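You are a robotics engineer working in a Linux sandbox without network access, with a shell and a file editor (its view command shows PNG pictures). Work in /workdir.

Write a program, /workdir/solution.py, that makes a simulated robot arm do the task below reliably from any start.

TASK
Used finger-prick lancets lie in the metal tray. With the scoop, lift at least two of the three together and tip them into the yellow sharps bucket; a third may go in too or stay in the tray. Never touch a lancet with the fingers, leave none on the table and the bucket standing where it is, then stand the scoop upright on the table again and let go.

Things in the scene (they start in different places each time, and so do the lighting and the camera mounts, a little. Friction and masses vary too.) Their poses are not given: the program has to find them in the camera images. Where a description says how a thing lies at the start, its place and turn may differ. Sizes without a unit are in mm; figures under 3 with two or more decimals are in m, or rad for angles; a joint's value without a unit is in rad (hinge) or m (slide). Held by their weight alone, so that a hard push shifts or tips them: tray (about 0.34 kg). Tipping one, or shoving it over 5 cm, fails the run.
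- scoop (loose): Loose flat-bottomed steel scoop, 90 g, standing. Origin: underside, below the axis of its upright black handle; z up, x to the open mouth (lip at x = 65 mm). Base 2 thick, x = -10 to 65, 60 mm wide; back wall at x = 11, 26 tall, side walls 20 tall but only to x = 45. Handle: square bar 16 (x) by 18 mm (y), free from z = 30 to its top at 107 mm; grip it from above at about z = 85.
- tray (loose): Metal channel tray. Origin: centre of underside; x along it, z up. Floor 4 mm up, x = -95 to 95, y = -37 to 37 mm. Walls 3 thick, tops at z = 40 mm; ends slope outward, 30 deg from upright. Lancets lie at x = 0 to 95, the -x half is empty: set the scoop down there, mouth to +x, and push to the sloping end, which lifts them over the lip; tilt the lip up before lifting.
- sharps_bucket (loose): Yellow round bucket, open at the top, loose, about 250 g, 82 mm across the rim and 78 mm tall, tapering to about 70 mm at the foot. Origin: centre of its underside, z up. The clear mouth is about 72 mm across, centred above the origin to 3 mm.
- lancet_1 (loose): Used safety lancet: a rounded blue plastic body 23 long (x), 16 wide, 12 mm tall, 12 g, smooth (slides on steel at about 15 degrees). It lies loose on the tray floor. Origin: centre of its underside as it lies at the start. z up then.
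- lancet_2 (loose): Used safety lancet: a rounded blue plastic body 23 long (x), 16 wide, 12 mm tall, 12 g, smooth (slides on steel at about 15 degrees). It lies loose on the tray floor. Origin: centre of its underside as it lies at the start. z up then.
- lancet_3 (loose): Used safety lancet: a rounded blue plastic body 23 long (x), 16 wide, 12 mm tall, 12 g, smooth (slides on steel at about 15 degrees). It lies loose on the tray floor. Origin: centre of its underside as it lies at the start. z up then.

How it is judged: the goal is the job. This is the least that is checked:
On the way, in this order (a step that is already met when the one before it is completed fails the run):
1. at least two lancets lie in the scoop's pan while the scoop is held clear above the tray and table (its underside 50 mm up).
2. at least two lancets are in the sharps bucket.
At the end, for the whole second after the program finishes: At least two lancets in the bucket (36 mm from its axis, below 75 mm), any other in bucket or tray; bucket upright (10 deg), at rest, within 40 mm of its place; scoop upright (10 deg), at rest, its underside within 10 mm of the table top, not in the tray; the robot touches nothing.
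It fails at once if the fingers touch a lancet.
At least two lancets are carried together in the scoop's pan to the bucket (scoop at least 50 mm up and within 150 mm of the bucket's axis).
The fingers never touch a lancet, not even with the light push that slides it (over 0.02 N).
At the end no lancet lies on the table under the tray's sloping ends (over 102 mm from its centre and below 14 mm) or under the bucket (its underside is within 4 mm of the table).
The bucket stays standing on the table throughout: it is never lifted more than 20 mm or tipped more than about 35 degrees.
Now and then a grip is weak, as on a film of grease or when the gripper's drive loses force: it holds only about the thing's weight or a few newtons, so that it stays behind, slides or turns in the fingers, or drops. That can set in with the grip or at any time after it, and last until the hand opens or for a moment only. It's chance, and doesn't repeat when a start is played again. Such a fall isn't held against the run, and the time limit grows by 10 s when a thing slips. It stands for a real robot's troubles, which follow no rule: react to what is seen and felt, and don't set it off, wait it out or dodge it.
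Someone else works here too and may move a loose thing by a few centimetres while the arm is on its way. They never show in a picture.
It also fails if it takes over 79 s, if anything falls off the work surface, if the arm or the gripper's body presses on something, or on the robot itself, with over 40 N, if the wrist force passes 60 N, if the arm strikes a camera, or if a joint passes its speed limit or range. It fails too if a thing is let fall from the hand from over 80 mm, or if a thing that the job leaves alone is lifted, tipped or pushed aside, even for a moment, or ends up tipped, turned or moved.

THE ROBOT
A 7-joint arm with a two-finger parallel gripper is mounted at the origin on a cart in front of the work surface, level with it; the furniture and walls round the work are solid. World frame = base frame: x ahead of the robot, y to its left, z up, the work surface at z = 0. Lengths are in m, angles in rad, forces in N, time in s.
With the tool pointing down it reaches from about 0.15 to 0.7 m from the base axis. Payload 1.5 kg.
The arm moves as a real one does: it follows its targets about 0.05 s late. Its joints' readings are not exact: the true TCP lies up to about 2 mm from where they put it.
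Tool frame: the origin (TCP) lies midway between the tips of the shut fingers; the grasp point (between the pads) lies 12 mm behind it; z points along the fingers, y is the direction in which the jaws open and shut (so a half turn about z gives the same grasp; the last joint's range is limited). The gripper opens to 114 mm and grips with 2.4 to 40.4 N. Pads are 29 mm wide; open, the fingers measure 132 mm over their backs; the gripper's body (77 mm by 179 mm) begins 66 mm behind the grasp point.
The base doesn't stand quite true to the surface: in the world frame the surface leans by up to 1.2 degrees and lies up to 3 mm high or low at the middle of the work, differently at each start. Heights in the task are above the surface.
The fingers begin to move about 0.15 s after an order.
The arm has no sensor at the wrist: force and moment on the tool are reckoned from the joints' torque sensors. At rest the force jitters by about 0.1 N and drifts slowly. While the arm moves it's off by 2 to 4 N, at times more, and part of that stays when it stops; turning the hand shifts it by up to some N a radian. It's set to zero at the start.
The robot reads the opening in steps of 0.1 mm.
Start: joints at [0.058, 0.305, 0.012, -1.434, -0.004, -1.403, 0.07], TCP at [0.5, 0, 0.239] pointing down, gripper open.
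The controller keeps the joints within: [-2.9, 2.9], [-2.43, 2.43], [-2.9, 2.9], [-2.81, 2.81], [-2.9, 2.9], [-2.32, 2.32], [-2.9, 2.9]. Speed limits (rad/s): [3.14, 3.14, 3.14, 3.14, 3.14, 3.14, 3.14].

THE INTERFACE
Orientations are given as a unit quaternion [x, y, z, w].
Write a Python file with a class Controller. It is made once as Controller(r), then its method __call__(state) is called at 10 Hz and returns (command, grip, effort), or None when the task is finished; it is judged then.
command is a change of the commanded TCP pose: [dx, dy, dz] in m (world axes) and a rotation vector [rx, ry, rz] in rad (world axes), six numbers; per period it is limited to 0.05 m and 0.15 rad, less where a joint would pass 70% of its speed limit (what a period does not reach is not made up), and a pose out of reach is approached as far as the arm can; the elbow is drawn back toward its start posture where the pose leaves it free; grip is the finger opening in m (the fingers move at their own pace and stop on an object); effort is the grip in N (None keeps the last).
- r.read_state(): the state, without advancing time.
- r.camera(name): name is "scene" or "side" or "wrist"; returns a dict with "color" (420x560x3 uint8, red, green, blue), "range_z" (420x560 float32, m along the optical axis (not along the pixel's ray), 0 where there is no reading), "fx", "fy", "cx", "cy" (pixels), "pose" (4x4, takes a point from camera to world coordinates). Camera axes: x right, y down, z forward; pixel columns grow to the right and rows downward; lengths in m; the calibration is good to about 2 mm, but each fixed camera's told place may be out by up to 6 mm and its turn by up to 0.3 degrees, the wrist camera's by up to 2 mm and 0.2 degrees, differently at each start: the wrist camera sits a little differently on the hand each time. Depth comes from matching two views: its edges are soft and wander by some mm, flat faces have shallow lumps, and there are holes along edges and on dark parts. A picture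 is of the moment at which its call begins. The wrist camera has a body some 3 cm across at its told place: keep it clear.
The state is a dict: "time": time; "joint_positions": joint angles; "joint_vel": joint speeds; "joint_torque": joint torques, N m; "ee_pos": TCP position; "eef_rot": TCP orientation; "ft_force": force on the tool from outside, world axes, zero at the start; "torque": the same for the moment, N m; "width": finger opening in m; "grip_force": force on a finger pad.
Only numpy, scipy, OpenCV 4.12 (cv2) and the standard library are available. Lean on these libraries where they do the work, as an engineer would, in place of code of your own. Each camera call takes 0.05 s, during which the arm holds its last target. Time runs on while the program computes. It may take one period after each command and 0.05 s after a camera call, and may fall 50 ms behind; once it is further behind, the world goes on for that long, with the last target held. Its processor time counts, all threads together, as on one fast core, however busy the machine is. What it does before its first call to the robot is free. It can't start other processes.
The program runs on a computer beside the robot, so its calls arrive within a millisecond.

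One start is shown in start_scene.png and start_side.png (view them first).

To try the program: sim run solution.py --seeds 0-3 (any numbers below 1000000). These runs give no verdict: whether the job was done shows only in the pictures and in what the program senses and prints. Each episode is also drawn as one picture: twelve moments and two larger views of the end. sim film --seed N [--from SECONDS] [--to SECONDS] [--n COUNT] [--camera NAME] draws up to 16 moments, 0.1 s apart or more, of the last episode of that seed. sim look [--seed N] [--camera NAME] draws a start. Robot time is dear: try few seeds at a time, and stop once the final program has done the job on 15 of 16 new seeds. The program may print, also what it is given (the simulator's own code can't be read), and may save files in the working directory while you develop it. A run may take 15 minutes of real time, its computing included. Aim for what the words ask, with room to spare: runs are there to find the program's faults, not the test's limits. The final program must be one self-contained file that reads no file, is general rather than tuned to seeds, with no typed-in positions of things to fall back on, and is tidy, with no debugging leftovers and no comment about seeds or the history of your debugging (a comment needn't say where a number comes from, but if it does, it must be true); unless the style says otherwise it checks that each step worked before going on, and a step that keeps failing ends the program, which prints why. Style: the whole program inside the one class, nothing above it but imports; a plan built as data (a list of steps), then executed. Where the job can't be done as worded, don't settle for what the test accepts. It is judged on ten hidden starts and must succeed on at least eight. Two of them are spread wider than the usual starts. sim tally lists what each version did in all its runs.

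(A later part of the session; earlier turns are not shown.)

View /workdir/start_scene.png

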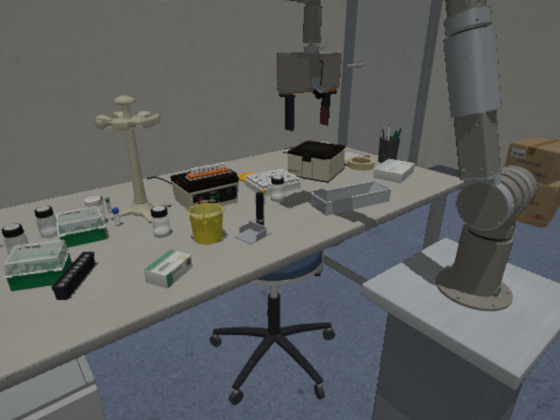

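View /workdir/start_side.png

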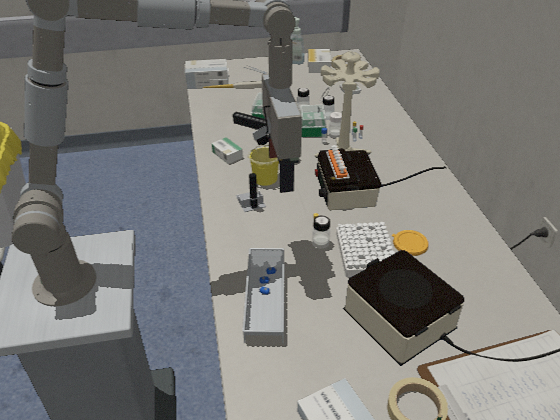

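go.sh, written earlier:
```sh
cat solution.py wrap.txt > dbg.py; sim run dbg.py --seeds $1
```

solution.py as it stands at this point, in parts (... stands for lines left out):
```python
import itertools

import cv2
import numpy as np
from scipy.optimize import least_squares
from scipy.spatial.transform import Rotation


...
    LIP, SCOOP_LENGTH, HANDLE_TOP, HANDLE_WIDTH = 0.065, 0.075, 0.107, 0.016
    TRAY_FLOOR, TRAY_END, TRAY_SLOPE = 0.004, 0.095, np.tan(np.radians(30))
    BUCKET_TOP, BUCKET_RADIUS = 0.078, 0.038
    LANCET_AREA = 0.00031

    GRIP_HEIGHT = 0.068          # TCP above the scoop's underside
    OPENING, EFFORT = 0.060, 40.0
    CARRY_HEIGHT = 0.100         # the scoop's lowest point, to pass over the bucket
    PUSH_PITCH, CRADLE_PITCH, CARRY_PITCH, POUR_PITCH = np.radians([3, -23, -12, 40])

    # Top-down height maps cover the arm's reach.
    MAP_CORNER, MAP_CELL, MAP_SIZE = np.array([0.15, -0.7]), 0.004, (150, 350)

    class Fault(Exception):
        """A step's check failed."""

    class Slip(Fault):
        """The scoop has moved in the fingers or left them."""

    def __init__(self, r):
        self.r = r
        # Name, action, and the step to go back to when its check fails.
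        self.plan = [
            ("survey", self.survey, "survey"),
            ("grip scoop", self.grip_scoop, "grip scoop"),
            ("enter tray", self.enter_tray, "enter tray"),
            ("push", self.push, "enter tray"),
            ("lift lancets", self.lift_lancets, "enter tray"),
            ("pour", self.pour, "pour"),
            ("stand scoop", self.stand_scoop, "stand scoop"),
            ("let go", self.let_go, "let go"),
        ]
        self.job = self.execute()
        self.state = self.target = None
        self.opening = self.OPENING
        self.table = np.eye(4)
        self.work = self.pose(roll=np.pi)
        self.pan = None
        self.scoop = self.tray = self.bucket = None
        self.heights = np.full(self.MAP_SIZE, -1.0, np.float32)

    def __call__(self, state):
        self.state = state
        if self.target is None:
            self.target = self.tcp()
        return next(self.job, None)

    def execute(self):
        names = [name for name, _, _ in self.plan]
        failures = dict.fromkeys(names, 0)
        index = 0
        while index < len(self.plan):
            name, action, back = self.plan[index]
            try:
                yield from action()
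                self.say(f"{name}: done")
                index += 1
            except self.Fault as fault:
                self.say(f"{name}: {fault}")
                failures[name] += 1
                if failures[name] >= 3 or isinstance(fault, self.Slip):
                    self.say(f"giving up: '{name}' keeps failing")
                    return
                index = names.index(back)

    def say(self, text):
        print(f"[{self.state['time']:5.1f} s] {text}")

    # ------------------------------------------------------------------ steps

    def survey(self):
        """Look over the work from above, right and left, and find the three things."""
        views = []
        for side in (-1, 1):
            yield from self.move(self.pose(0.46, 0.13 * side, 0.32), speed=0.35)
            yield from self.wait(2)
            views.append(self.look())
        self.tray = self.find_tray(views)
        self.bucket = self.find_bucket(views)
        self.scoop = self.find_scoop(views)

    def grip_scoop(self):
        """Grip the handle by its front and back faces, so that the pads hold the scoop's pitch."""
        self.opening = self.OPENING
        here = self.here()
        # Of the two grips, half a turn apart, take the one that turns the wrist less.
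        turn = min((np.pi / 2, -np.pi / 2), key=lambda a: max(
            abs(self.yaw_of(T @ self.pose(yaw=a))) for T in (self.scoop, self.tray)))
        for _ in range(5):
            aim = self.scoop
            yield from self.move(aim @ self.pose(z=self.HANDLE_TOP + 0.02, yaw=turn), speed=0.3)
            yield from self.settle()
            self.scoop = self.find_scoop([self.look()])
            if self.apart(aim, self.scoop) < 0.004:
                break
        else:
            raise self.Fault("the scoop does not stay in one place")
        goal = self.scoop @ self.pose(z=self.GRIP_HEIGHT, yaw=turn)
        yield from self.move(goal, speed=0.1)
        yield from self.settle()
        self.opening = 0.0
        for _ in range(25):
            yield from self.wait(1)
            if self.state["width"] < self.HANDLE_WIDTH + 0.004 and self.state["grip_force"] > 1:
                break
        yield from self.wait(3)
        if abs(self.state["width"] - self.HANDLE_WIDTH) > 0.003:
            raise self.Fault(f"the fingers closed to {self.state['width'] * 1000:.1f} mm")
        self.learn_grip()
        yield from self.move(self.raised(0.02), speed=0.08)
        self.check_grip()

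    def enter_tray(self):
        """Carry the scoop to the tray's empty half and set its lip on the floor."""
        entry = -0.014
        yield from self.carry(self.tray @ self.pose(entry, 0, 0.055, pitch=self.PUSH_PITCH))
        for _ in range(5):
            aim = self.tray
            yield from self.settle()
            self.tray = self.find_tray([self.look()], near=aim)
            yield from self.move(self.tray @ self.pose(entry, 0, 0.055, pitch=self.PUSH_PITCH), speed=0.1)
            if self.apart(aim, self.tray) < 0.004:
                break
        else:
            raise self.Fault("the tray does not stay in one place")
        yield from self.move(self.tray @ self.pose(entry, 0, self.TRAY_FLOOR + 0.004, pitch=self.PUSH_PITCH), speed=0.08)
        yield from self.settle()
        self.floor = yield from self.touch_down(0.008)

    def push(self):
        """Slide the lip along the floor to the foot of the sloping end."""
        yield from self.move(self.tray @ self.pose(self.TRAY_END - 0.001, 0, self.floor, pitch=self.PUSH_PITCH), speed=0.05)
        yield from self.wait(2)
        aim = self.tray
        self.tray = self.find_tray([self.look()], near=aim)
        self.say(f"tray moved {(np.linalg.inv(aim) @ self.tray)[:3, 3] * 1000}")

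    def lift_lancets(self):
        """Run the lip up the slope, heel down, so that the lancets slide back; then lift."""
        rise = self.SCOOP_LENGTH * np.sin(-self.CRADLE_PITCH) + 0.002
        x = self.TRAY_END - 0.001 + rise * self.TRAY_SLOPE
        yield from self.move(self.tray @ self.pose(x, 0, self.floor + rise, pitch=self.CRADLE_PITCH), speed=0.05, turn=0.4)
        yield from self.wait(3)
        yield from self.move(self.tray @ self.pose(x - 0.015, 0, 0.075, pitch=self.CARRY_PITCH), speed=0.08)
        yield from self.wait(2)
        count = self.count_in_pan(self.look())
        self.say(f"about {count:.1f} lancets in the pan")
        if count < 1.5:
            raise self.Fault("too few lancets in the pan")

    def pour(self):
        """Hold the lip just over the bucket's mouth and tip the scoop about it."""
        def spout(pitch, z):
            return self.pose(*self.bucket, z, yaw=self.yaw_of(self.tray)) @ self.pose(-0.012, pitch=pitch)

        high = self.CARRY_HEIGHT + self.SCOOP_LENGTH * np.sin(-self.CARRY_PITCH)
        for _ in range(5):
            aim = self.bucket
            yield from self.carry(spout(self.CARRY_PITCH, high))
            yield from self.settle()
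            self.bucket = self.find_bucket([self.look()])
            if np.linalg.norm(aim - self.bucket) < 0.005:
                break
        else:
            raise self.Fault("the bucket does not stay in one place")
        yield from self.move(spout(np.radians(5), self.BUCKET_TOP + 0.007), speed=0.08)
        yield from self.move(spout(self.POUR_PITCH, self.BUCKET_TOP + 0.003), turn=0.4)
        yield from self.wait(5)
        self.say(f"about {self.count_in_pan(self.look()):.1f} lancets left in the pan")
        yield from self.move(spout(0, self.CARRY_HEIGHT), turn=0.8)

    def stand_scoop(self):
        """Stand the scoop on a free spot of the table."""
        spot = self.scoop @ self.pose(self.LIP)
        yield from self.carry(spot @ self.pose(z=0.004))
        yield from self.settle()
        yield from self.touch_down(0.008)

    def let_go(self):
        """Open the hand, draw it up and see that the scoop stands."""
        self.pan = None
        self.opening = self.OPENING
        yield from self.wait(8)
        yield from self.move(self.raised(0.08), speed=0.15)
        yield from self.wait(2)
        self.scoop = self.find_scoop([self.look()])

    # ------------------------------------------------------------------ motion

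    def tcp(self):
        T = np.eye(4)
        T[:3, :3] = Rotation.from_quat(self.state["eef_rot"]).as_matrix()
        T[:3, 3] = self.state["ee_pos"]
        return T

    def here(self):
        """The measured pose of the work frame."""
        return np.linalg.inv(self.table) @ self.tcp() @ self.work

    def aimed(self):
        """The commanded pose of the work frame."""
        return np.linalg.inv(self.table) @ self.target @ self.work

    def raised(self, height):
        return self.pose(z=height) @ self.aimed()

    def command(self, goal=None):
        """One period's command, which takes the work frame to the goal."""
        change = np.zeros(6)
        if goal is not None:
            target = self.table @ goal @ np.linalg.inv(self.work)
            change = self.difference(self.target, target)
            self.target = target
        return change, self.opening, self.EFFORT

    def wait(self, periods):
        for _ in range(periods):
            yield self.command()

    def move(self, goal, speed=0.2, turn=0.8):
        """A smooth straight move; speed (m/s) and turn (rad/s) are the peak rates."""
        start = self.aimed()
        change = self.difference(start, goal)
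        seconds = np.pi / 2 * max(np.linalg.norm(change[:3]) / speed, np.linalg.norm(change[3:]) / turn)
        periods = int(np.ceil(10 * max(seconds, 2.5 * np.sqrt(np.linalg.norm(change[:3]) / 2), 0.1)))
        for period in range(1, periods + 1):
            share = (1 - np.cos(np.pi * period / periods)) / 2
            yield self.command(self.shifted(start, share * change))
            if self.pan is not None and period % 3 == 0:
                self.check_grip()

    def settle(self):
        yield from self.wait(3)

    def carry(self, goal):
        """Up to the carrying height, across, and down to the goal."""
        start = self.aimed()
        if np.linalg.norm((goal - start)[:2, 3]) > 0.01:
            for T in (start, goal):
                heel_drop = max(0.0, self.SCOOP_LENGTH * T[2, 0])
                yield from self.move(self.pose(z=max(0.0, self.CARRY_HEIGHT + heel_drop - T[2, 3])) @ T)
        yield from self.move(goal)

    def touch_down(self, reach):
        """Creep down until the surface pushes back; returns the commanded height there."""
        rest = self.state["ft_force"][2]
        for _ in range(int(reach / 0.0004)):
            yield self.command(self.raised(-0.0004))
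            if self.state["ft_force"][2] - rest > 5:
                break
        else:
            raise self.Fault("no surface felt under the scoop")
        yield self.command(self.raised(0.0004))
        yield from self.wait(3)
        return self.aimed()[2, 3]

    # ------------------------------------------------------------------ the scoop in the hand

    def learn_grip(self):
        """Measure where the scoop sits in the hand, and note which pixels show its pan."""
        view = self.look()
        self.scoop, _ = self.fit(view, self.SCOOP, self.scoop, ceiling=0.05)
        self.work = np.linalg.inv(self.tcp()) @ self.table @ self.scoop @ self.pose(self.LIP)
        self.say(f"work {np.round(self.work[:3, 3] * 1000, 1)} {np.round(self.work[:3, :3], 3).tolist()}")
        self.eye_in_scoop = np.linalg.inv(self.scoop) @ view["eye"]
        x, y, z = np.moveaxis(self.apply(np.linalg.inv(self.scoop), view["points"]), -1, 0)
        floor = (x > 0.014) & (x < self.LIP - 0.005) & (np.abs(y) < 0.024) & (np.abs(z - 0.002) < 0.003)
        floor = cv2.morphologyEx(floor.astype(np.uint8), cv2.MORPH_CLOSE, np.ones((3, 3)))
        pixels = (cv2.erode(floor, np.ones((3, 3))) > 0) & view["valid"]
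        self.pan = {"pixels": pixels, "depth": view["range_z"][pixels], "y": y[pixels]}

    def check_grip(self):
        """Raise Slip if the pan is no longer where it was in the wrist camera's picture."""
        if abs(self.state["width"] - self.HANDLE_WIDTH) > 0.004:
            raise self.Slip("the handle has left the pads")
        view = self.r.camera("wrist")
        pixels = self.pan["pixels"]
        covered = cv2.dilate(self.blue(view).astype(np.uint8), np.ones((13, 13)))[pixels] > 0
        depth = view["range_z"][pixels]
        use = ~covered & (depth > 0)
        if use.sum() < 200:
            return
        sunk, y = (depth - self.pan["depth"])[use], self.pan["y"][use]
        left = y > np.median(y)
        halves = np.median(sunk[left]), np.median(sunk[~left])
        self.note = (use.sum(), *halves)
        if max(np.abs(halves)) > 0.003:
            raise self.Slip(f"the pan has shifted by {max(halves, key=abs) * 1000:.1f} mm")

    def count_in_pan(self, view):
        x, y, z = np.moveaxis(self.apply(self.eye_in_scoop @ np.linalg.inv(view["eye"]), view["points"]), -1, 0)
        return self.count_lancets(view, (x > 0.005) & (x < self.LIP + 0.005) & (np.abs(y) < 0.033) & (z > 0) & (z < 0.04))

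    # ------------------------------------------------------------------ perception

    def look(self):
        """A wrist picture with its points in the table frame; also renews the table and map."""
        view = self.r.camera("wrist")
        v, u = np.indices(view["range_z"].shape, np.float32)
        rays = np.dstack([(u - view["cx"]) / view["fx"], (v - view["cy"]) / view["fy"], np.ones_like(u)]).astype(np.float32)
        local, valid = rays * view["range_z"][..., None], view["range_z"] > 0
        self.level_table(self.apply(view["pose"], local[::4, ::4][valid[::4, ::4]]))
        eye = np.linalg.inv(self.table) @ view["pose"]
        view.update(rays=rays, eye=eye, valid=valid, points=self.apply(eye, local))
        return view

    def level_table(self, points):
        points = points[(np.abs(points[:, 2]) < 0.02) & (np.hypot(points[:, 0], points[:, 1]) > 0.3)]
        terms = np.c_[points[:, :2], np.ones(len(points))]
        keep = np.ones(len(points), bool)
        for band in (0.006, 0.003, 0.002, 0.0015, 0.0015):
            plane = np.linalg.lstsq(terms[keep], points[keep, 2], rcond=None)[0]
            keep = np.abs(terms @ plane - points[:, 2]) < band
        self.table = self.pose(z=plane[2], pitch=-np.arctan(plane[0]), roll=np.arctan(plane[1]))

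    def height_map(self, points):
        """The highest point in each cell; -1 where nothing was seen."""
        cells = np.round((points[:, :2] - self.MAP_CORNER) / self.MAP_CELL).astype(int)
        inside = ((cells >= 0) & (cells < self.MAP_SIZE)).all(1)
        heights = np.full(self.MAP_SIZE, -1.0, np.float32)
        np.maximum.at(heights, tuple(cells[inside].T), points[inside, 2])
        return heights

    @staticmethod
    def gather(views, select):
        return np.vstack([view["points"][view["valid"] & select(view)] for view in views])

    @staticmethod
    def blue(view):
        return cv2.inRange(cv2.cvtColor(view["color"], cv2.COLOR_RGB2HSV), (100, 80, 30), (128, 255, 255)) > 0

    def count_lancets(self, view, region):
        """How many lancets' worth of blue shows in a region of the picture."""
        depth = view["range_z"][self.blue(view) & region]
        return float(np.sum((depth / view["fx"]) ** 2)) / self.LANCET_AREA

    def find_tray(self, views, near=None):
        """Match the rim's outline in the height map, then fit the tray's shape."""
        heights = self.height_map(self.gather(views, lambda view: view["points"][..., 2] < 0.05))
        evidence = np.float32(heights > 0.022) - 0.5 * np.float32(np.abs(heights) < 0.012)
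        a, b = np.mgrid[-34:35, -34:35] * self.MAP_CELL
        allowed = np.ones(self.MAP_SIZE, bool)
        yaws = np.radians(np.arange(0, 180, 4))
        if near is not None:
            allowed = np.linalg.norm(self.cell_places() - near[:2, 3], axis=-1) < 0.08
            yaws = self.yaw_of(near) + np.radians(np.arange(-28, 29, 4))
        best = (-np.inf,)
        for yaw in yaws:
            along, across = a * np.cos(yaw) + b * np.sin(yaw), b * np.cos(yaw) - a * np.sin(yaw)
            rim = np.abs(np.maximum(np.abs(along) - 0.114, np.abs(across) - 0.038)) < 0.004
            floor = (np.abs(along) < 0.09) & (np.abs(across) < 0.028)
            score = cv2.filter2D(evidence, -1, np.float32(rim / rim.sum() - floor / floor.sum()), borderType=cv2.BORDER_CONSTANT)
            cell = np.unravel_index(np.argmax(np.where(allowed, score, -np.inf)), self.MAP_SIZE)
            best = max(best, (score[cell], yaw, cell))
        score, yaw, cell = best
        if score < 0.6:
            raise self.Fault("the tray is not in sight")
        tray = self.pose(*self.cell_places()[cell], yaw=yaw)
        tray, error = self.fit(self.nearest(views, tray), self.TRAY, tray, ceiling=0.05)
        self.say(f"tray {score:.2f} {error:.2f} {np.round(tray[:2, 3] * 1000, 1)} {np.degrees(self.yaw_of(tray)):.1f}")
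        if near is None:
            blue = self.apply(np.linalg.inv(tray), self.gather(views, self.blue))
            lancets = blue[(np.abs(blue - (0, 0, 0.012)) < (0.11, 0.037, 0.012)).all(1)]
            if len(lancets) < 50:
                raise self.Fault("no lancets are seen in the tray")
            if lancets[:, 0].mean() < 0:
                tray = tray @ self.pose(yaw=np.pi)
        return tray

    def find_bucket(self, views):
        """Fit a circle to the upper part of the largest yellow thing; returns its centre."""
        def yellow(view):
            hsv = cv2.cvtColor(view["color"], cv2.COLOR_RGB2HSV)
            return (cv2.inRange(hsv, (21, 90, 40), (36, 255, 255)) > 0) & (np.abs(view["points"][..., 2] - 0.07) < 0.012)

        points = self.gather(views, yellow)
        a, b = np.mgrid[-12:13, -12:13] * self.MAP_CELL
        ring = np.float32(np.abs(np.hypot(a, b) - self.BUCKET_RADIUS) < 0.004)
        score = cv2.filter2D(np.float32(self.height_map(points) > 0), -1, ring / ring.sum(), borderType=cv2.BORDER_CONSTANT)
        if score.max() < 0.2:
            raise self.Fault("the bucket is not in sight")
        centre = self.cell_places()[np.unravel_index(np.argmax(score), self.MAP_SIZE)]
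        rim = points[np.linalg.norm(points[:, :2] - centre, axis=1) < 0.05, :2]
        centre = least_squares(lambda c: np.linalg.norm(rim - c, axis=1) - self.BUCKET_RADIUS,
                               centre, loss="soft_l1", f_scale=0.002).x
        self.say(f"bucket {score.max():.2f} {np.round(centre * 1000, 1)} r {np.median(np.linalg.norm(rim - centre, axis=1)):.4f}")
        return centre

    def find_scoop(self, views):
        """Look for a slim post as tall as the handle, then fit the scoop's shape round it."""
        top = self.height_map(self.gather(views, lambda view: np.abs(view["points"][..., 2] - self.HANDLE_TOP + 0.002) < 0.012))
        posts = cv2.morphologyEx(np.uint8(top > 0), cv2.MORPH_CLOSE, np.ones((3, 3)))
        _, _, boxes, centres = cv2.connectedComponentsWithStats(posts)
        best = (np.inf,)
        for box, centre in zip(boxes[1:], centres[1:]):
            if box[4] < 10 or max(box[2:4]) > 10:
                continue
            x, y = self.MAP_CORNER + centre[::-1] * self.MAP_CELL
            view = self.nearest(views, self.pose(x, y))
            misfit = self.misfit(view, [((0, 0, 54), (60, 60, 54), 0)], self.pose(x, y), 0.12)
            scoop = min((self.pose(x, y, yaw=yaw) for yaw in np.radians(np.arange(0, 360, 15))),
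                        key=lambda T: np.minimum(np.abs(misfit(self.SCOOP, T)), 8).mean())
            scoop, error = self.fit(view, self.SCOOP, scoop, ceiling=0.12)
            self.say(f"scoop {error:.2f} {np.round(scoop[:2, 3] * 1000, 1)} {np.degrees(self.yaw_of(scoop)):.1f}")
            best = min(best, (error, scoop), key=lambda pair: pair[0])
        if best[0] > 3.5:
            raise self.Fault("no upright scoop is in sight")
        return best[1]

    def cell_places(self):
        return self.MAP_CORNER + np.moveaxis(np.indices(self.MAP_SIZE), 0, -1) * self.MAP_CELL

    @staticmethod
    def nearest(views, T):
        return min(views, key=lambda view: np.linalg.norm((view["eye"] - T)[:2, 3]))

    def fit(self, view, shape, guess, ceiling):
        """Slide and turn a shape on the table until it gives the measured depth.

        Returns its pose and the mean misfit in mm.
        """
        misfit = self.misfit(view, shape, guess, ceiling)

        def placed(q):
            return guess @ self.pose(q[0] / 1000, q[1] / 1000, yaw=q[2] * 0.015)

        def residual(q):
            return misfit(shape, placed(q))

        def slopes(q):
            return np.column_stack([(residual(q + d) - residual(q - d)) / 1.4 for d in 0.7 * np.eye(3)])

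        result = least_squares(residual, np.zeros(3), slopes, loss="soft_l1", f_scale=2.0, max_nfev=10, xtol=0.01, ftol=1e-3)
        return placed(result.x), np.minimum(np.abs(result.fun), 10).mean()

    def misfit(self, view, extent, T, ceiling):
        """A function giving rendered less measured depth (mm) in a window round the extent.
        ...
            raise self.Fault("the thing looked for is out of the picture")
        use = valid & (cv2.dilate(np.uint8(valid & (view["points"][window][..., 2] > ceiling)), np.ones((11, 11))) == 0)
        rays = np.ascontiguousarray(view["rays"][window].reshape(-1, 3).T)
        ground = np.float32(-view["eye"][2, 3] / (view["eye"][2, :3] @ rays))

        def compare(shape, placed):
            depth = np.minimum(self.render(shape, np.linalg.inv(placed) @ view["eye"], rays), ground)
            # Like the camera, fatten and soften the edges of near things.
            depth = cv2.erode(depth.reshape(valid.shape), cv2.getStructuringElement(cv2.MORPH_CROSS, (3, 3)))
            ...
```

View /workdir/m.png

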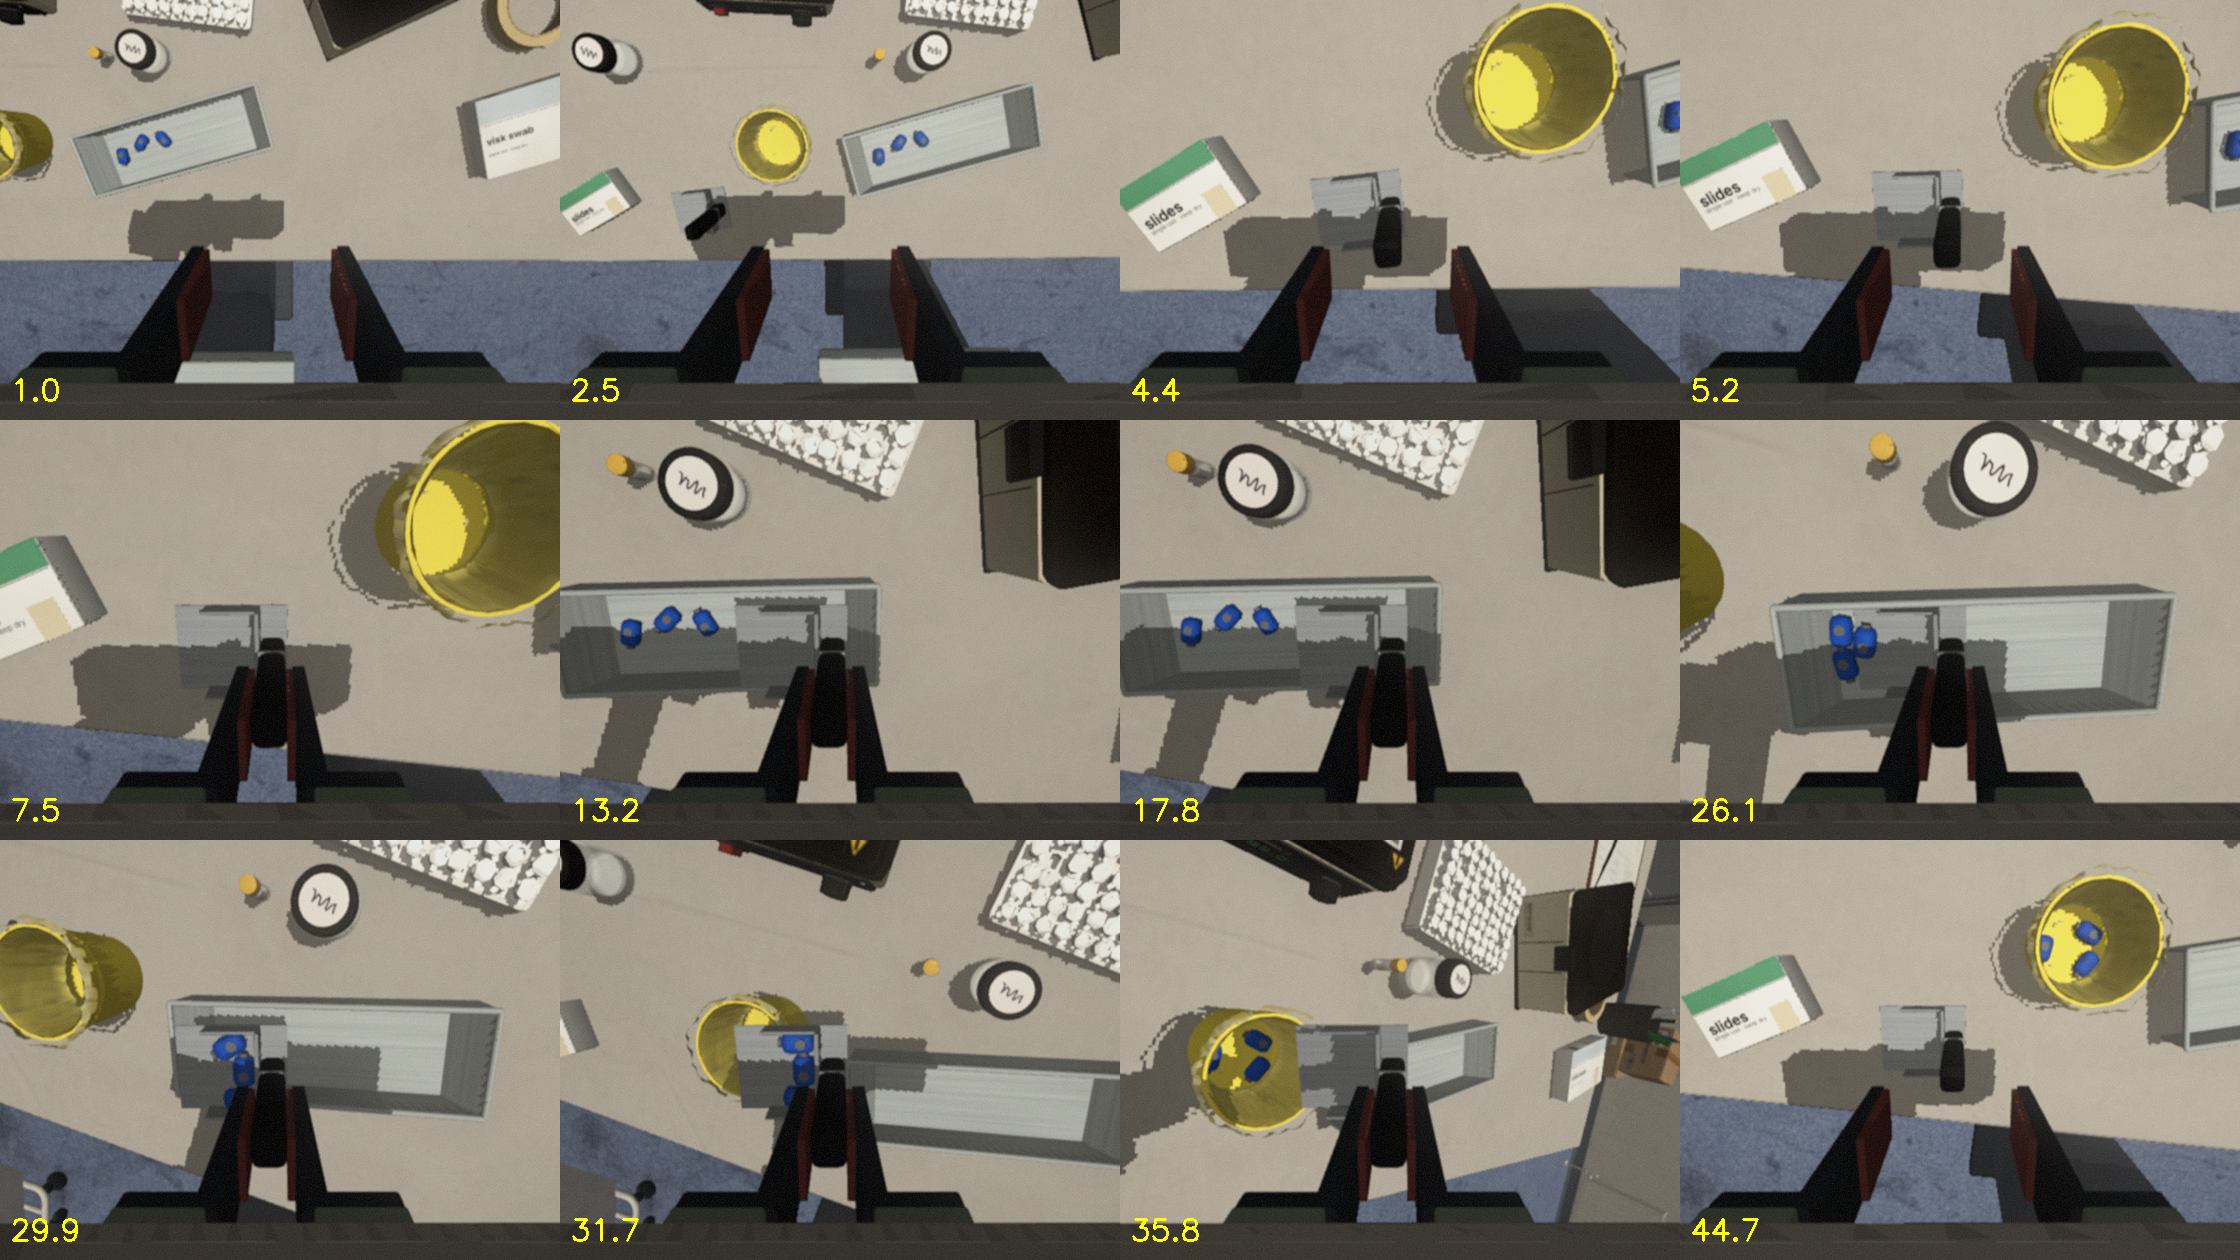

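```bash
cd /workdir; cat > edit.py <<'E'
s=open('solution.py').read()
a=s.index('    GRIP_HEIGHT ='); b=s.index('    # ------------------------------------------------------------------ perception')
new='''    GRIP_HEIGHT = 0.068          # TCP above the scoop's underside
    OPENING, EFFORT = 0.060, 40.0
    CARRY_HEIGHT = 0.100         # the scoop's lowest point, to pass over the bucket
    HOVER_HEIGHT = 0.058         # the same, to pass over the tray's rim
    ENTRY = -0.014               # where along the tray the lip is set down
    PUSH_PITCH, CRADLE_PITCH, CARRY_PITCH, POUR_PITCH = np.radians([3, -23, -12, 42])

    # Top-down height maps cover the arm's reach.
    MAP_CORNER, MAP_CELL, MAP_SIZE = np.array([0.15, -0.7]), 0.004, (150, 350)

    # A plan is a list of steps: the method to run, and the step to go back to if it fails.
    LOAD = [("enter_tray", "enter_tray"), ("push", "enter_tray"), ("lift_lancets", "enter_tray")]
    UNLOAD = [("pour", "pour")]
    GRIP = [("grip_scoop", "grip_scoop")]
    PUT_DOWN = [("stand_scoop", "stand_scoop"), ("let_go", "let_go"), ("take_stock", "take_stock")]
    RECOVER = [("rest_scoop", "rest_scoop"), ("let_go", "let_go"), ("take_stock", "take_stock")]
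    PLAN = [("survey", "survey")] + GRIP + LOAD + UNLOAD + PUT_DOWN
    TRIES = 3

    class Fault(Exception):
        """A step's check failed."""

    class Slip(Fault):
        """The grip has weakened, or the scoop has moved in the fingers or left them."""

    def __init__(self, r):
        self.r = r
        self.job = self.execute(self.PLAN)
        self.state = self.target = None
        self.opening = self.OPENING
        self.table = np.eye(4)                   # table frame in the world
        self.work = self.pose(roll=np.pi)        # work frame in the tool frame
        self.pan = None                          # the held scoop's pan as the wrist camera sees it
        self.scoop = self.tray = self.bucket = self.tray_start = self.floor = None
        self.heights = np.full(self.MAP_SIZE, -1.0, np.float32)
        self.periods = 0

    def __call__(self, state):
        self.state = state
        if self.target is None:
            self.target = self.tcp()
        return next(self.job, None)

    def execute(self, plan):
        """Run a plan. A step may return further steps; a slip swaps the plan for RECOVER."""
        failures = collections.Counter()
        index = 0
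        while index < len(plan):
            name, back = plan[index]
            try:
                further = yield from getattr(self, name)()
            except self.Fault as fault:
                self.say(f"{name}: {fault}")
                failures[name] += 1
                if failures[name] >= self.TRIES:
                    self.say(f"giving up: {name} keeps failing")
                    return
                if isinstance(fault, self.Slip):
                    plan, index = self.RECOVER, 0
                else:
                    index = [step for step, _ in plan].index(back)
                continue
            self.say(f"{name}: done")
            plan, index = (further, 0) if further else (plan, index + 1)

    def say(self, text):
        print(f"[{self.state['time']:5.1f} s] {text}")

    # ------------------------------------------------------------------ steps

    def survey(self):
        """Look over the work from above, right and left, and find the three things."""
        views = []
        for side in (-1, 1):
            yield from self.move(self.pose(0.46, 0.14 * side, 0.33), speed=0.35)
            yield from self.settle()
            views.append(self.look())
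        self.tray = self.find_tray(views)
        self.bucket = self.find_bucket(views)
        self.scoop = self.find_scoop(views)

    def grip_scoop(self):
        """Grip the handle by its front and back faces, so that the pads hold the scoop's pitch."""
        if self.opening < self.OPENING:
            yield from self.let_go()
        # Of the two grips, half a turn apart, take the one that turns the wrist less.
        turn = min((np.pi / 2, -np.pi / 2), key=lambda a: max(
            abs(self.yaw_of(T @ self.pose(yaw=a))) for T in (self.scoop, self.tray)))
        for _ in range(5):
            aim = self.scoop
            yield from self.move(aim @ self.pose(z=self.HANDLE_TOP + 0.02, yaw=turn), speed=0.3)
            yield from self.settle()
            self.scoop = self.find_scoop([self.look()])
            if self.apart(aim, self.scoop) < 0.012:
                break
        else:
            raise self.Fault("the scoop does not stay in one place")
        try:
            yield from self.move(self.scoop @ self.pose(z=self.GRIP_HEIGHT, yaw=turn), speed=0.1, guard=True)
            yield from self.settle()
            if self.apart(self.scoop, self.find_scoop([self.look()])) > 0.008:
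                raise self.Fault("the scoop is not between the fingers")
        except self.Fault:
            yield from self.move(self.raised(0.06))
            raise
        self.opening = 0.0
        for _ in range(15):
            yield from self.wait(1)
            if self.state["width"] < self.HANDLE_WIDTH + 0.004:
                break
        yield from self.wait(2)
        if abs(self.state["width"] - self.HANDLE_WIDTH) > 0.003:
            raise self.Fault(f"the fingers closed to {self.state['width'] * 1000:.1f} mm")
        self.learn_grip()
        yield from self.move(self.raised(0.015), speed=0.08)
        self.check_pan()

    def enter_tray(self):
        """Carry the scoop to the tray's empty half and set its lip on the floor."""
        for _ in range(5):
            aim = self.tray
            yield from self.carry(self.in_tray(self.ENTRY, self.HOVER_HEIGHT))
            yield from self.settle()
            self.tray = self.find_tray([self.look()], near=aim)
            if self.apart(aim, self.tray) < 0.004:
                break
        else:
            raise self.Fault("the tray does not stay in one place")
        if self.tray_start is None:
            self.tray_start = self.tray
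        yield from self.move(self.in_tray(self.ENTRY, self.TRAY_FLOOR + 0.003), speed=0.07, guard=True)
        yield from self.settle()
        aim, self.tray = self.tray, self.find_tray([self.look()], near=self.tray)
        if self.apart(aim, self.tray) > 0.005:
            raise self.Fault("the tray has moved")
        self.floor = yield from self.touch_down()

    def push(self):
        """Slide the lip along the floor, pressing lightly, to the foot of the sloping end."""
        beyond = 0.001
        for _ in range(3):
            for pose in self.path(self.in_tray(self.TRAY_END + beyond, self.floor), speed=0.06):
                if self.state["ft_force"][2] - self.rest_force > 3.5:
                    self.floor += 0.0001
                pose[2, 3] = self.floor
                yield from self.step(pose)
            yield from self.wait(3)
            self.tray = self.find_tray([self.look()], near=self.tray)
            gap = self.TRAY_END - (np.linalg.inv(self.tray) @ self.here())[0, 3]
            shove = np.linalg.norm((self.tray - self.tray_start)[:2, 3])
            self.say(f"lip {gap * 1000:.1f} mm from the slope, tray shifted {shove * 1000:.1f} mm")
            if gap < 0.004 or shove > 0.02:
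                return
            beyond = min(beyond + gap / 2, 0.006)

    def lift_lancets(self):
        """Run the lip up the slope, heel down, so that the lancets slide back; then lift."""
        rise = self.SCOOP_LENGTH * np.sin(-self.CRADLE_PITCH) + 0.002
        x = self.TRAY_END + 0.001 + rise * self.TRAY_SLOPE
        yield from self.move(self.in_tray(x, self.floor + rise, self.CRADLE_PITCH), speed=0.05, turn=0.45)
        yield from self.wait(2)
        # Drawing back uncovers the end of the tray, where anything left behind would lie.
        yield from self.move(self.in_tray(0.045, 0.08, self.CARRY_PITCH), speed=0.1)
        yield from self.wait(2)
        view = self.look()
        held = self.count_in_pan(view, self.here() @ self.pose(-self.LIP))
        left = self.count_in_tray(view)
        self.say(f"lancets seen: {held:.1f} in the pan, {left:.1f} in the tray")
        # The front finger can hide one lancet in the pan.
        if left > 1.5 or held < 0.7:
            raise self.Fault("too few lancets in the pan")

    def pour(self):
        """Hold the lip just over the bucket's mouth and tip the scoop about it."""
        def spout(z, pitch, x=-0.012):
            return self.pose(*self.bucket, z, yaw=self.yaw_of(self.tray)) @ self.pose(x, pitch=pitch)

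        high = self.CARRY_HEIGHT + self.SCOOP_LENGTH * np.sin(-self.CARRY_PITCH)
        for _ in range(5):
            aim = self.bucket
            yield from self.carry(spout(high, self.CARRY_PITCH))
            yield from self.settle()
            self.bucket = self.find_bucket([self.look()])
            if np.linalg.norm(aim - self.bucket) < 0.008:
                break
        else:
            raise self.Fault("the bucket does not stay in one place")
        yield from self.move(spout(self.BUCKET_TOP + 0.008, np.radians(6)), speed=0.08, turn=0.6)
        aim, self.bucket = self.bucket, self.find_bucket([self.look()])
        if np.linalg.norm(aim - self.bucket) > 0.008:
            raise self.Fault("the bucket has moved")
        yield from self.move(spout(self.BUCKET_TOP + 0.005, self.POUR_PITCH), turn=0.5)
        yield from self.wait(4)
        view = self.look()
        held = self.count_in_pan(view, self.here() @ self.pose(-self.LIP))
        self.say(f"lancets seen: {held:.1f} in the pan, {self.count_in_bucket(view):.1f} in the bucket")
        yield from self.move(spout(self.CARRY_HEIGHT, 0), turn=1.0)
        if held > 0.3:
            raise self.Fault("a lancet has stayed in the pan")

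    def stand_scoop(self):
        """Stand the scoop on the nearest free spot of the table."""
        self.look()
        yield from self.carry(self.pose(z=0.003) @ self.free_spot(), guard=True)
        yield from self.settle()
        yield from self.touch_down()

    def rest_scoop(self):
        """After a slip, bring the scoop down on something flat, if it is still in the hand."""
        self.pan = None
        if self.state["width"] < self.HANDLE_WIDTH - 0.004:
            return
        here = self.here()
        x, y, _ = (np.linalg.inv(self.tray) @ here)[:3, 3]
        over_tray = abs(y) < 0.007 and self.ENTRY - 0.006 < x < 0.12 and self.apart(
            self.pose(yaw=self.yaw_of(here)), self.pose(yaw=self.yaw_of(self.tray))) < 0.004
        if over_tray and here[2, 3] < 0.04:
            spot = self.in_tray(min(x, self.TRAY_END - 0.003), self.TRAY_FLOOR, 0)
        elif over_tray:
            spot = self.in_tray(self.ENTRY, self.TRAY_FLOOR, 0)
        elif here[2, 3] < 0.02:
            spot = self.pose(*here[:2, 3], yaw=self.yaw_of(here))
        else:
            spot = self.free_spot()
        if over_tray or here[2, 3] < 0.02:
            yield from self.move(self.pose(z=max(here[2, 3] - spot[2, 3], 0)) @ spot)
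            yield from self.move(self.pose(z=0.008) @ spot, speed=0.15)
        else:
            yield from self.carry(self.pose(z=0.008) @ spot)
        # A weak grip feels no surface: the handle just slides up between the pads.
        rest = self.state["ft_force"][2]
        while self.aimed()[2, 3] > spot[2, 3] - 0.002 and self.state["ft_force"][2] - rest < 5:
            yield from self.step(self.raised(-0.0015))

    def let_go(self):
        """Open the hand and draw it straight up, clear of the handle."""
        self.pan = None
        self.opening = self.OPENING
        self.work = self.pose(roll=np.pi)
        for _ in range(15):
            yield from self.wait(1)
            if self.state["width"] > self.OPENING - 0.015:
                break
        else:
            raise self.Fault("the fingers do not open")
        x, y, z = self.aimed()[:3, 3]
        yield from self.move(self.raised(max(0.15 - z, 0.01)))
        yield from self.move(self.pose(x, y, max(z, 0.18), yaw=self.yaw_of(self.aimed())))

    def take_stock(self):
        """See how the scoop stands and where the lancets are; returns the steps still to do."""
        yield from self.settle()
        views = [self.look()]
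        self.tray = self.find_tray(views, near=self.tray) if self.tray_in_view(views[0]) else self.tray
        self.scoop = self.find_scoop(views)
        held = self.count_in_pan(views[0], self.scoop)
        binned = 0.0
        if self.poured:
            x, y = self.bucket
            above = self.pose(x, y, 0.18, yaw=self.yaw_of(self.aimed()))
            yield from self.move(above @ self.pose(-0.06), speed=0.3)
            yield from self.settle()
            view = self.look()
            self.bucket = self.find_bucket([view])
            binned = self.count_in_bucket(view)
        self.say(f"lancets seen: {held:.1f} in the pan, {binned:.1f} in the bucket")
        if held > 1.5 or (held > 0.5 and binned > 0.5):
            return self.GRIP + self.UNLOAD + self.PUT_DOWN
        if binned < 1.4:
            return self.GRIP + self.LOAD + self.UNLOAD + self.PUT_DOWN
        if self.scoop[2, 3] > 0:
            return self.GRIP + self.PUT_DOWN
        self.say("the lancets are in the bucket and the scoop stands on the table")

    def tray_in_view(self, view):
        return np.linalg.norm((view["eye"] - self.tray)[:2, 3]) < 0.14

    # ------------------------------------------------------------------ motion

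    def tcp(self):
        T = np.eye(4)
        T[:3, :3] = Rotation.from_quat(self.state["eef_rot"]).as_matrix()
        T[:3, 3] = self.state["ee_pos"]
        return T

    def here(self):
        """The measured pose of the work frame."""
        return np.linalg.inv(self.table) @ self.tcp() @ self.work

    def aimed(self):
        """The commanded pose of the work frame."""
        return np.linalg.inv(self.table) @ self.target @ self.work

    def raised(self, height):
        return self.pose(z=height) @ self.aimed()

    def in_tray(self, x, z, pitch=PUSH_PITCH):
        return self.tray @ self.pose(x, 0, z, pitch=pitch)

    def step(self, goal=None):
        """One period towards the goal, watching the grip if the scoop is held."""
        change = np.zeros(6)
        if goal is not None:
            target = self.table @ goal @ np.linalg.inv(self.work)
            change, self.target = self.difference(self.target, target), target
        yield change, self.opening, self.EFFORT
        self.periods += 1
        if self.pan is not None:
            if self.periods % 3 == 0:
                self.check_pan()
            self.check_fingers()

    def wait(self, periods):
        for _ in range(periods):
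            yield from self.step()

    def path(self, goal, speed=0.2, turn=0.8):
        """The poses of a smooth straight move; speed (m/s) and turn (rad/s) are peak rates."""
        start = self.aimed()
        change = self.difference(start, goal)
        distance, angle = np.linalg.norm(change[:3]), np.linalg.norm(change[3:])
        seconds = max(np.pi / 2 * distance / speed, np.pi / 2 * angle / turn, 2 * np.sqrt(distance), 0.1)
        phases = np.linspace(0, np.pi, int(np.ceil(10 * seconds)) + 1)[1:]
        return [self.shifted(start, change * (1 - np.cos(phase)) / 2) for phase in phases]

    def move(self, goal, guard=False, **rates):
        """Follow a path; a guarded move backs off if something pushes up on the hand."""
        rest = self.state["ft_force"][2]
        for pose in self.path(goal, **rates):
            yield from self.step(pose)
            if guard and self.state["ft_force"][2] - rest > 8:
                yield from self.move(self.raised(0.03))
                raise self.Fault("something is in the way")

    def settle(self):
        """Come to rest, then count later moves from where the arm really is."""
        yield from self.wait(4)
        self.target = self.tcp()

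    def carry(self, goal, guard=False):
        """Up to the carrying height, across, and down to the goal."""
        start = self.aimed()
        if np.linalg.norm((goal - start)[:2, 3]) > 0.004:
            height = self.clear_height(start, goal)
            for T in (start, goal):
                heel_drop = max(0.0, self.SCOOP_LENGTH * T[2, 0])
                yield from self.move(self.pose(z=max(0.0, height + heel_drop - T[2, 3])) @ T, speed=0.25)
        yield from self.move(goal, guard=guard, speed=0.15)

    def clear_height(self, start, goal):
        """How high the scoop must be carried between two poses, with room for things that move."""
        ends = [(T @ self.pose(-self.SCOOP_LENGTH / 2))[:2, 3] for T in (start, goal)]
        way = np.linspace(*ends, 20)
        tall = np.vstack([self.cell_places()[self.heights > 0.045], self.bucket])
        return self.CARRY_HEIGHT if cdist(way, tall).min() < 0.06 or cdist(way, [self.bucket]).min() < 0.13 else self.HOVER_HEIGHT

    def touch_down(self):
        """Creep down until the surface pushes back; returns the height of light contact."""
        forces = [self.state["ft_force"][2]]
        for _ in range(20):
            yield from self.step(self.raised(-0.0005))
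            forces.append(self.state["ft_force"][2])
            self.rest_force = np.median(forces[:7])
            if forces[-1] - self.rest_force > 3.5:
                break
        else:
            raise self.Fault("no surface felt under the scoop")
        height = self.here()[2, 3] + 0.0002
        yield from self.step(self.raised(height - self.aimed()[2, 3]))
        return height

    def free_spot(self):
        """The lip's pose at the nearest place with clear table for the scoop and the open hand."""
        here = self.here()
        yaw = self.yaw_of(here)
        places = self.cell_places()
        in_tray = self.apply(np.linalg.inv(self.tray), np.dstack([places, np.zeros(self.MAP_SIZE)]))
        taken = ((np.abs(self.heights) > 0.008) | (np.abs(in_tray[..., :2]) < (0.12, 0.042)).all(-1)
                 | (np.linalg.norm(places - self.bucket, axis=-1) < 0.05))
        along, across = self.kernel_axes(yaw)
        footprint = np.uint8((along > -0.105) & (along < 0.005) & (np.abs(across) < 0.034))
        blocked = cv2.dilate(np.uint8(taken), footprint)
        room = cv2.distanceTransform(1 - blocked, cv2.DIST_L2, 3) * self.MAP_CELL
        cost = np.linalg.norm(places - here[:2, 3], axis=-1) - 5 * np.minimum(room, 0.025)
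        cost[(room < 0.008) | (np.linalg.norm(places, axis=-1) > 0.62)] = np.inf
        if np.isinf(cost.min()):
            raise self.Fault("no free spot on the table")
        return self.pose(*places[np.unravel_index(np.argmin(cost), self.MAP_SIZE)], yaw=yaw)

    # ------------------------------------------------------------------ the scoop in the hand

    def learn_grip(self):
        """Measure where the scoop sits in the hand, and note which pixels show its pan."""
        view = self.look()
        self.scoop, _ = self.fit(view, self.SCOOP, self.scoop, ceiling=0.05)
        self.work = np.linalg.inv(self.tcp()) @ self.table @ self.scoop @ self.pose(self.LIP)
        self.say(f"work {np.round(self.work[:3, 3] * 1000, 1)} {np.round(self.work[:3, :3], 3).tolist()}")
        eye = np.linalg.inv(self.scoop) @ view["eye"]
        depth = (0.002 - eye[2, 3]) / (view["rays"] @ eye[2, :3])
        x, y, _ = np.moveaxis(self.apply(eye, view["rays"] * depth[..., None]), -1, 0)
        hidden = cv2.dilate(np.uint8(view["valid"] & (depth - view["range_z"] > 0.022)), np.ones((11, 11)))
        pixels = (x > 0.017) & (x < self.LIP - 0.006) & (np.abs(y) < 0.02) & (hidden == 0)
        self.pan = {"pixels": pixels, "depth": depth[pixels], "y": y[pixels]}
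        self.heights[np.linalg.norm(self.cell_places() - (self.scoop @ self.pose(0.02))[:2, 3], axis=-1) < 0.045] = 0

    def check_fingers(self):
        if abs(self.state["width"] - self.HANDLE_WIDTH) > 0.004:
            raise self.Slip(f"the fingers' opening has gone to {self.state['width'] * 1000:.1f} mm")
        if self.state["grip_force"] < self.EFFORT / 3:
            raise self.Slip(f"the grip has fallen to {self.state['grip_force']:.1f} N")

    def check_pan(self):
        """Raise Slip if either half of the pan has risen or sunk in the wrist camera's picture."""
        view = self.r.camera("wrist")
        pixels = self.pan["pixels"]
        covered = cv2.dilate(np.uint8(self.blue(view)), np.ones((15, 15)))[pixels] > 0
        depth = view["range_z"][pixels]
        use = ~covered & (depth > 0)
        if use.sum() < 300:
            return
        sunk, y = (depth - self.pan["depth"])[use], self.pan["y"][use]
        left = y > np.median(y)
        halves = np.median(sunk[left]), np.median(sunk[~left])
        self.note = (use.sum(), *halves)
        if max(np.abs(halves)) > 0.003 or np.ptp(halves) > 0.002:
            shift = float(np.clip(np.median(sunk), -0.02, self.HANDLE_TOP - self.GRIP_HEIGHT))
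            self.work = self.work @ self.pose(z=-shift)
            raise self.Slip(f"the pan has sunk by {halves[0] * 1000:.1f} and {halves[1] * 1000:.1f} mm")

'''
s=s[:a]+new+s[b:]
s=s.replace("import itertools\n","import collections\nimport itertools\n").replace("from scipy.spatial.transform","from scipy.spatial.distance import cdist\nfrom scipy.spatial.transform")
s=s.replace("LANCET_AREA = 0.00031","LANCET_AREA = 0.00026        # the blue that one lancet shows, m^2")
s=s.replace("        self.periods = 0\n","        self.periods, self.rest_force, self.poured = 0, 0.0, False\n")
s=s.replace("        yield from self.move(spout(self.BUCKET_TOP + 0.005","        self.poured = True\n        yield from self.move(spout(self.BUCKET_TOP + 0.005")
s=s.replace('''points=self.apply(eye, local))
        return view
''','''points=self.apply(eye, local))
        hand = view["points"][..., 2] > 0.13
        if self.opening < self.OPENING:
            hand |= (np.abs(self.apply(np.linalg.inv(self.here()), view["points"]) - (-0.045, 0, 0.06)) < (0.055, 0.037, 0.064)).all(-1)
        clear = valid & (cv2.dilate(np.uint8(hand & valid), np.ones((13, 13))) == 0)
        heights = self.height_map(view["points"][clear])
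        self.heights = np.where(heights > -1, heights, self.heights)
        return view
''')
s=s.replace('''    def count_lancets(self, view, region):
        """How many lancets' worth of blue shows in a region of the picture."""
        depth = view["range_z"][self.blue(view) & region]
        return float(np.sum((depth / view["fx"]) ** 2)) / self.LANCET_AREA
''','''    def count_lancets(self, view, frame, low, high):
        """How many lancets' worth of blue shows in a box, given by its corners in a frame."""
        blue = self.blue(view) & view["valid"]
        points = self.apply(np.linalg.inv(frame), view["points"][blue])
        depth = view["range_z"][blue][((points > low) & (points < high)).all(1)]
        return float(np.sum((depth / view["fx"]) ** 2)) / self.LANCET_AREA

    def count_in_pan(self, view, scoop):
        return self.count_lancets(view, scoop, (0.005, -0.033, 0), (self.LIP + 0.005, 0.033, 0.04))

    def count_in_tray(self, view):
        return self.count_lancets(view, self.tray, (-0.115, -0.04, 0), (0.115, 0.04, 0.035))

    def count_in_bucket(self, view):
        return self.count_lancets(view, self.pose(*self.bucket), (-0.038, -0.038, 0), (0.038, 0.038, 0.06))
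''')
s=s.replace('''        a, b = np.mgrid[-34:35, -34:35] * self.MAP_CELL
''','').replace("along, across = a * np.cos(yaw) + b * np.sin(yaw), b * np.cos(yaw) - a * np.sin(yaw)","along, across = self.kernel_axes(yaw)")
s=s.replace('''        a, b = np.mgrid[-12:13, -12:13] * self.MAP_CELL
        ring = np.float32(np.abs(np.hypot(a, b)''','''        ring = np.float32(np.abs(np.hypot(*self.kernel_axes(0))''')
s=s.replace('''    @staticmethod
    def nearest''','''    def kernel_axes(self, yaw):
        """Coordinates along and across a heading for the cells of a filter on the map."""
        a, b = np.mgrid[-34:35, -34:35] * self.MAP_CELL
        return a * np.cos(yaw) + b * np.sin(yaw), b * np.cos(yaw) - a * np.sin(yaw)

    @staticmethod
    def nearest''')
s=s.replace('''            view = self.nearest(views, self.pose(x, y))
''','''            view = self.nearest(views, self.pose(x, y))
            in_tray = (np.abs(np.linalg.inv(self.tray) @ (x, y, 0, 1))[:2] < (0.11, 0.035)).all()
            z = self.TRAY_FLOOR if in_tray else 0.0
''').replace("self.pose(x, y, yaw=yaw) for yaw in np.radians(np.arange(0, 360, 15))","self.pose(x, y, z, yaw) for yaw in np.radians(np.arange(0, 360, 10))")
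s=s.replace('''(view["eye"][2, :3] @ rays))
''','''(view["eye"][2, :3] @ rays))
        if extent is not self.TRAY:
            ground = np.minimum(ground, self.render(self.TRAY, np.linalg.inv(self.tray) @ view["eye"], rays))
''')
s=s.replace("self.HANDLE_TOP + 0.002) < 0.012","self.HANDLE_TOP) < 0.014")
open('solution.py','w').write(s)
E
python3 edit.py; sh go.sh 0-3
```

```text
seed 0: ran (43.7 s, 1.25 s of it while the program computed)
  peaks (forces smoothed over 0.04 s; joint_speed as a share of its limit): {'wrist_N': 6.42, 'joint_speed': 0.41}
  printed:
    [  3.0 s] tray 1.39 1.67 [ 430.4 -174.9] 73.2
    [  3.0 s] bucket 0.98 [459.7 155.8] r 0.0377
    [  3.0 s] scoop 2.09 [520.9 350.7] 100.4
    [  3.0 s] survey: done
    [  5.4 s] scoop 6.56 [465.  165.9] -141.0
    [  5.4 s] scoop 1.66 [522.  351.2] 100.6
    [  7.1 s] scoop 2.66 [522.4 350.7] 102.9
    [  8.2 s] work [ -1.7 -63.9  67.5] [[-0.027, -1.0, -0.001], [-1.0, 0.027, 0.0], [-0.0, 0.001, -1.0]]
    [  8.5 s] grip_scoop: done
    [ 14.9 s] tray 0.93 1.80 [ 430.9 -175.2] 73.3
    [ 16.9 s] tray 0.90 2.53 [ 430.7 -176. ] 73.4
    [ 19.0 s] enter_tray: done
    [ 22.8 s] tray 1.17 2.30 [ 430.4 -176. ] 73.4
    [ 22.8 s] lip -0.6 mm from the slope, tray shifted 0.9 mm
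    [ 22.8 s] push: done
    [ 26.8 s] lancets seen: 2.1 in the pan, 0.0 in the tray
    [ 26.8 s] lift_lancets: done
    [ 30.0 s] bucket 0.61 [459.2 155.1] r 0.0380
    [ 31.1 s] bucket 0.69 [459.8 154.9] r 0.0380
    [ 33.9 s] lancets seen: 0.0 in the pan, 1.5 in the bucket
    [ 35.4 s] pour: done
    [ 39.0 s] stand_scoop: done
    [ 40.6 s] let_go: done
    [ 41.0 s] scoop 1.57 [404.1  22.1] 71.7
    [ 42.4 s] bucket 1.00 [459.1 156.3] r 0.0371
    [ 42.4 s] lancets seen: 0.0 in the pan, 2.8 in the bucket
    [ 42.4 s] the lancets are in the bucket and the scoop stands on the table
    [ 42.4 s] take_stock: done
    d/run3_1380.pkl
seed 1: ran (45.78 s, 1.93 s of it while the program computed)
  peaks (forces smoothed over 0.04 s; joint_speed as a share of its limit): {'wrist_N': 7.13, 'joint_speed': 0.49}
  printed:
    [  3.0 s] tray 1.39 1.58 [495.9  -3.8] 105.4
    [  3.0 s] bucket 0.95 [497.2 198.7] r 0.0379
    [  3.0 s] scoop 2.09 [404.1 291.4] 100.3
    [  3.0 s] survey: done
    [  5.3 s] scoop 2.91 [370.2 227.6] 118.0
    [  5.3 s] scoop 1.62 [404.3 291.3] 96.9
    [  7.6 s] grip_scoop: no upright scoop is in sight
    [  8.1 s] scoop 1.72 [404.8 291. ] 98.2
    [  9.7 s] scoop 3.05 [403.4 291.3] 95.6
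    [ 10.7 s] work [  0.3 -65.5  68.1] [[0.019, -1.0, -0.0], [-1.0, -0.019, 0.0], [-0.0, 0.0, -1.0]]
    [ 11.1 s] grip_scoop: done
    [ 15.8 s] tray 0.94 1.68 [495.9  -2.9] 105.4
    [ 17.9 s] tray 0.89 2.55 [496.   -3.2] 105.4
    [ 19.5 s] enter_tray: done
    [ 23.3 s] tray 1.16 2.04 [495.7  -3.2] 105.5
    [ 23.3 s] lip -0.3 mm from the slope, tray shifted 0.4 mm
    [ 23.3 s] push: done
    [ 27.4 s] lancets seen: 2.5 in the pan, 0.0 in the tray
    [ 27.4 s] lift_lancets: done
    [ 29.7 s] bucket 0.64 [498.9 199.2] r 0.0383
    [ 30.8 s] bucket 0.72 [499.4 199.4] r 0.0380
    [ 33.6 s] lancets seen: 0.0 in the pan, 2.4 in the bucket
    [ 35.1 s] pour: done
    [ 40.2 s] stand_scoop: done
    [ 41.8 s] let_go: done
    [ 42.2 s] tray 1.35 1.22 [494.7   0.9] 105.6
    [ 42.2 s] scoop 1.68 [394.8 -87.7] 104.9
    [ 44.4 s] bucket 0.98 [497.4 200.1] r 0.0370
    [ 44.4 s] lancets seen: 0.0 in the pan, 2.4 in the bucket
    [ 44.4 s] the lancets are in the bucket and the scoop stands on the table
    [ 44.4 s] take_stock: done
    d/run4_1516.pkl
seed 2: ran (17.37 s, 2.67 s of it while the program computed)
  peaks (forces smoothed over 0.04 s; joint_speed as a share of its limit): {'wrist_N': 1.61, 'joint_speed': 0.31}; upsets: ['scoop was moved 19 mm at 4.6 s']
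  printed:
    [  3.0 s] tray 1.44 1.60 [476.1 -82.7] 75.8
    [  3.0 s] bucket 0.98 [520.1 102.4] r 0.0375
    [  3.0 s] scoop 2.43 [368.9 202.1] 39.5
    [  3.0 s] survey: done
    [  5.7 s] scoop 6.70 [336.4 176.6] 179.9
    [  5.7 s] scoop 1.38 [384.3 192.3] 36.7
    [  6.8 s] scoop 9.30 [247.6 169.7] -0.2
    [  6.8 s] scoop 1.56 [384.4 192.2] 36.8
    [  8.5 s] scoop 1.59 [435.9 375.9] 161.3
    [  9.3 s] grip_scoop: the scoop is not between the fingers
    [  9.8 s] scoop 9.60 [254.4 168.5] 60.3
    [  9.8 s] scoop 3.80 [313.6 195. ] 74.9
    [  9.8 s] scoop 1.54 [384.4 192.1] 37.8
    [  9.8 s] scoop 0.65 [445.2 433.6] 146.0
    [ 14.8 s] scoop 5.26 [397.9 447.8] -32.8
    [ 14.8 s] scoop 4.21 [465.6 367.4] 165.1
    [ 14.8 s] grip_scoop: no upright scoop is in sight
    [ 15.8 s] scoop 3.89 [466.1 364.9] 165.5
    [ 15.8 s] grip_scoop: no upright scoop is in sight
    [ 15.8 s] giving up: grip_scoop keeps failing
    d/run2_1580.pkl
seed 3: ran (7.96 s, 0.51 s of it while the program computed)
  peaks (forces smoothed over 0.04 s; joint_speed as a share of its limit): {'wrist_N': 1.5, 'joint_speed': 0.31}; upsets: ['scoop was moved 25 mm at 4.0 s']
  printed:
    [  3.0 s] tray 1.35 1.89 [ 523.5 -136.6] 92.9
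    [  3.0 s] bucket 1.00 [505.1 167.1] r 0.0376
    [  3.0 s] scoop 2.08 [390.4 313.7] 61.6
    [  3.0 s] survey: done
    [  5.3 s] grip_scoop: no upright scoop is in sight
    [  5.9 s] scoop 8.73 [287.3 255.7] 90.2
    [  5.9 s] grip_scoop: no upright scoop is in sight
    [  6.5 s] scoop 8.71 [326.4 374.6] -159.9
    [  6.5 s] grip_scoop: no upright scoop is in sight
    [  6.5 s] giving up: grip_scoop keeps failing
    d/run1_2807.pkl
seed 0 drawn, picture: /workdir/pics/film_7_0.png
seed 1 drawn, picture: /workdir/pics/film_7_1.png
seed 2 drawn, picture: /workdir/pics/film_7_2.png
seed 3 drawn, picture: /workdir/pics/film_7_3.png
4 run
```

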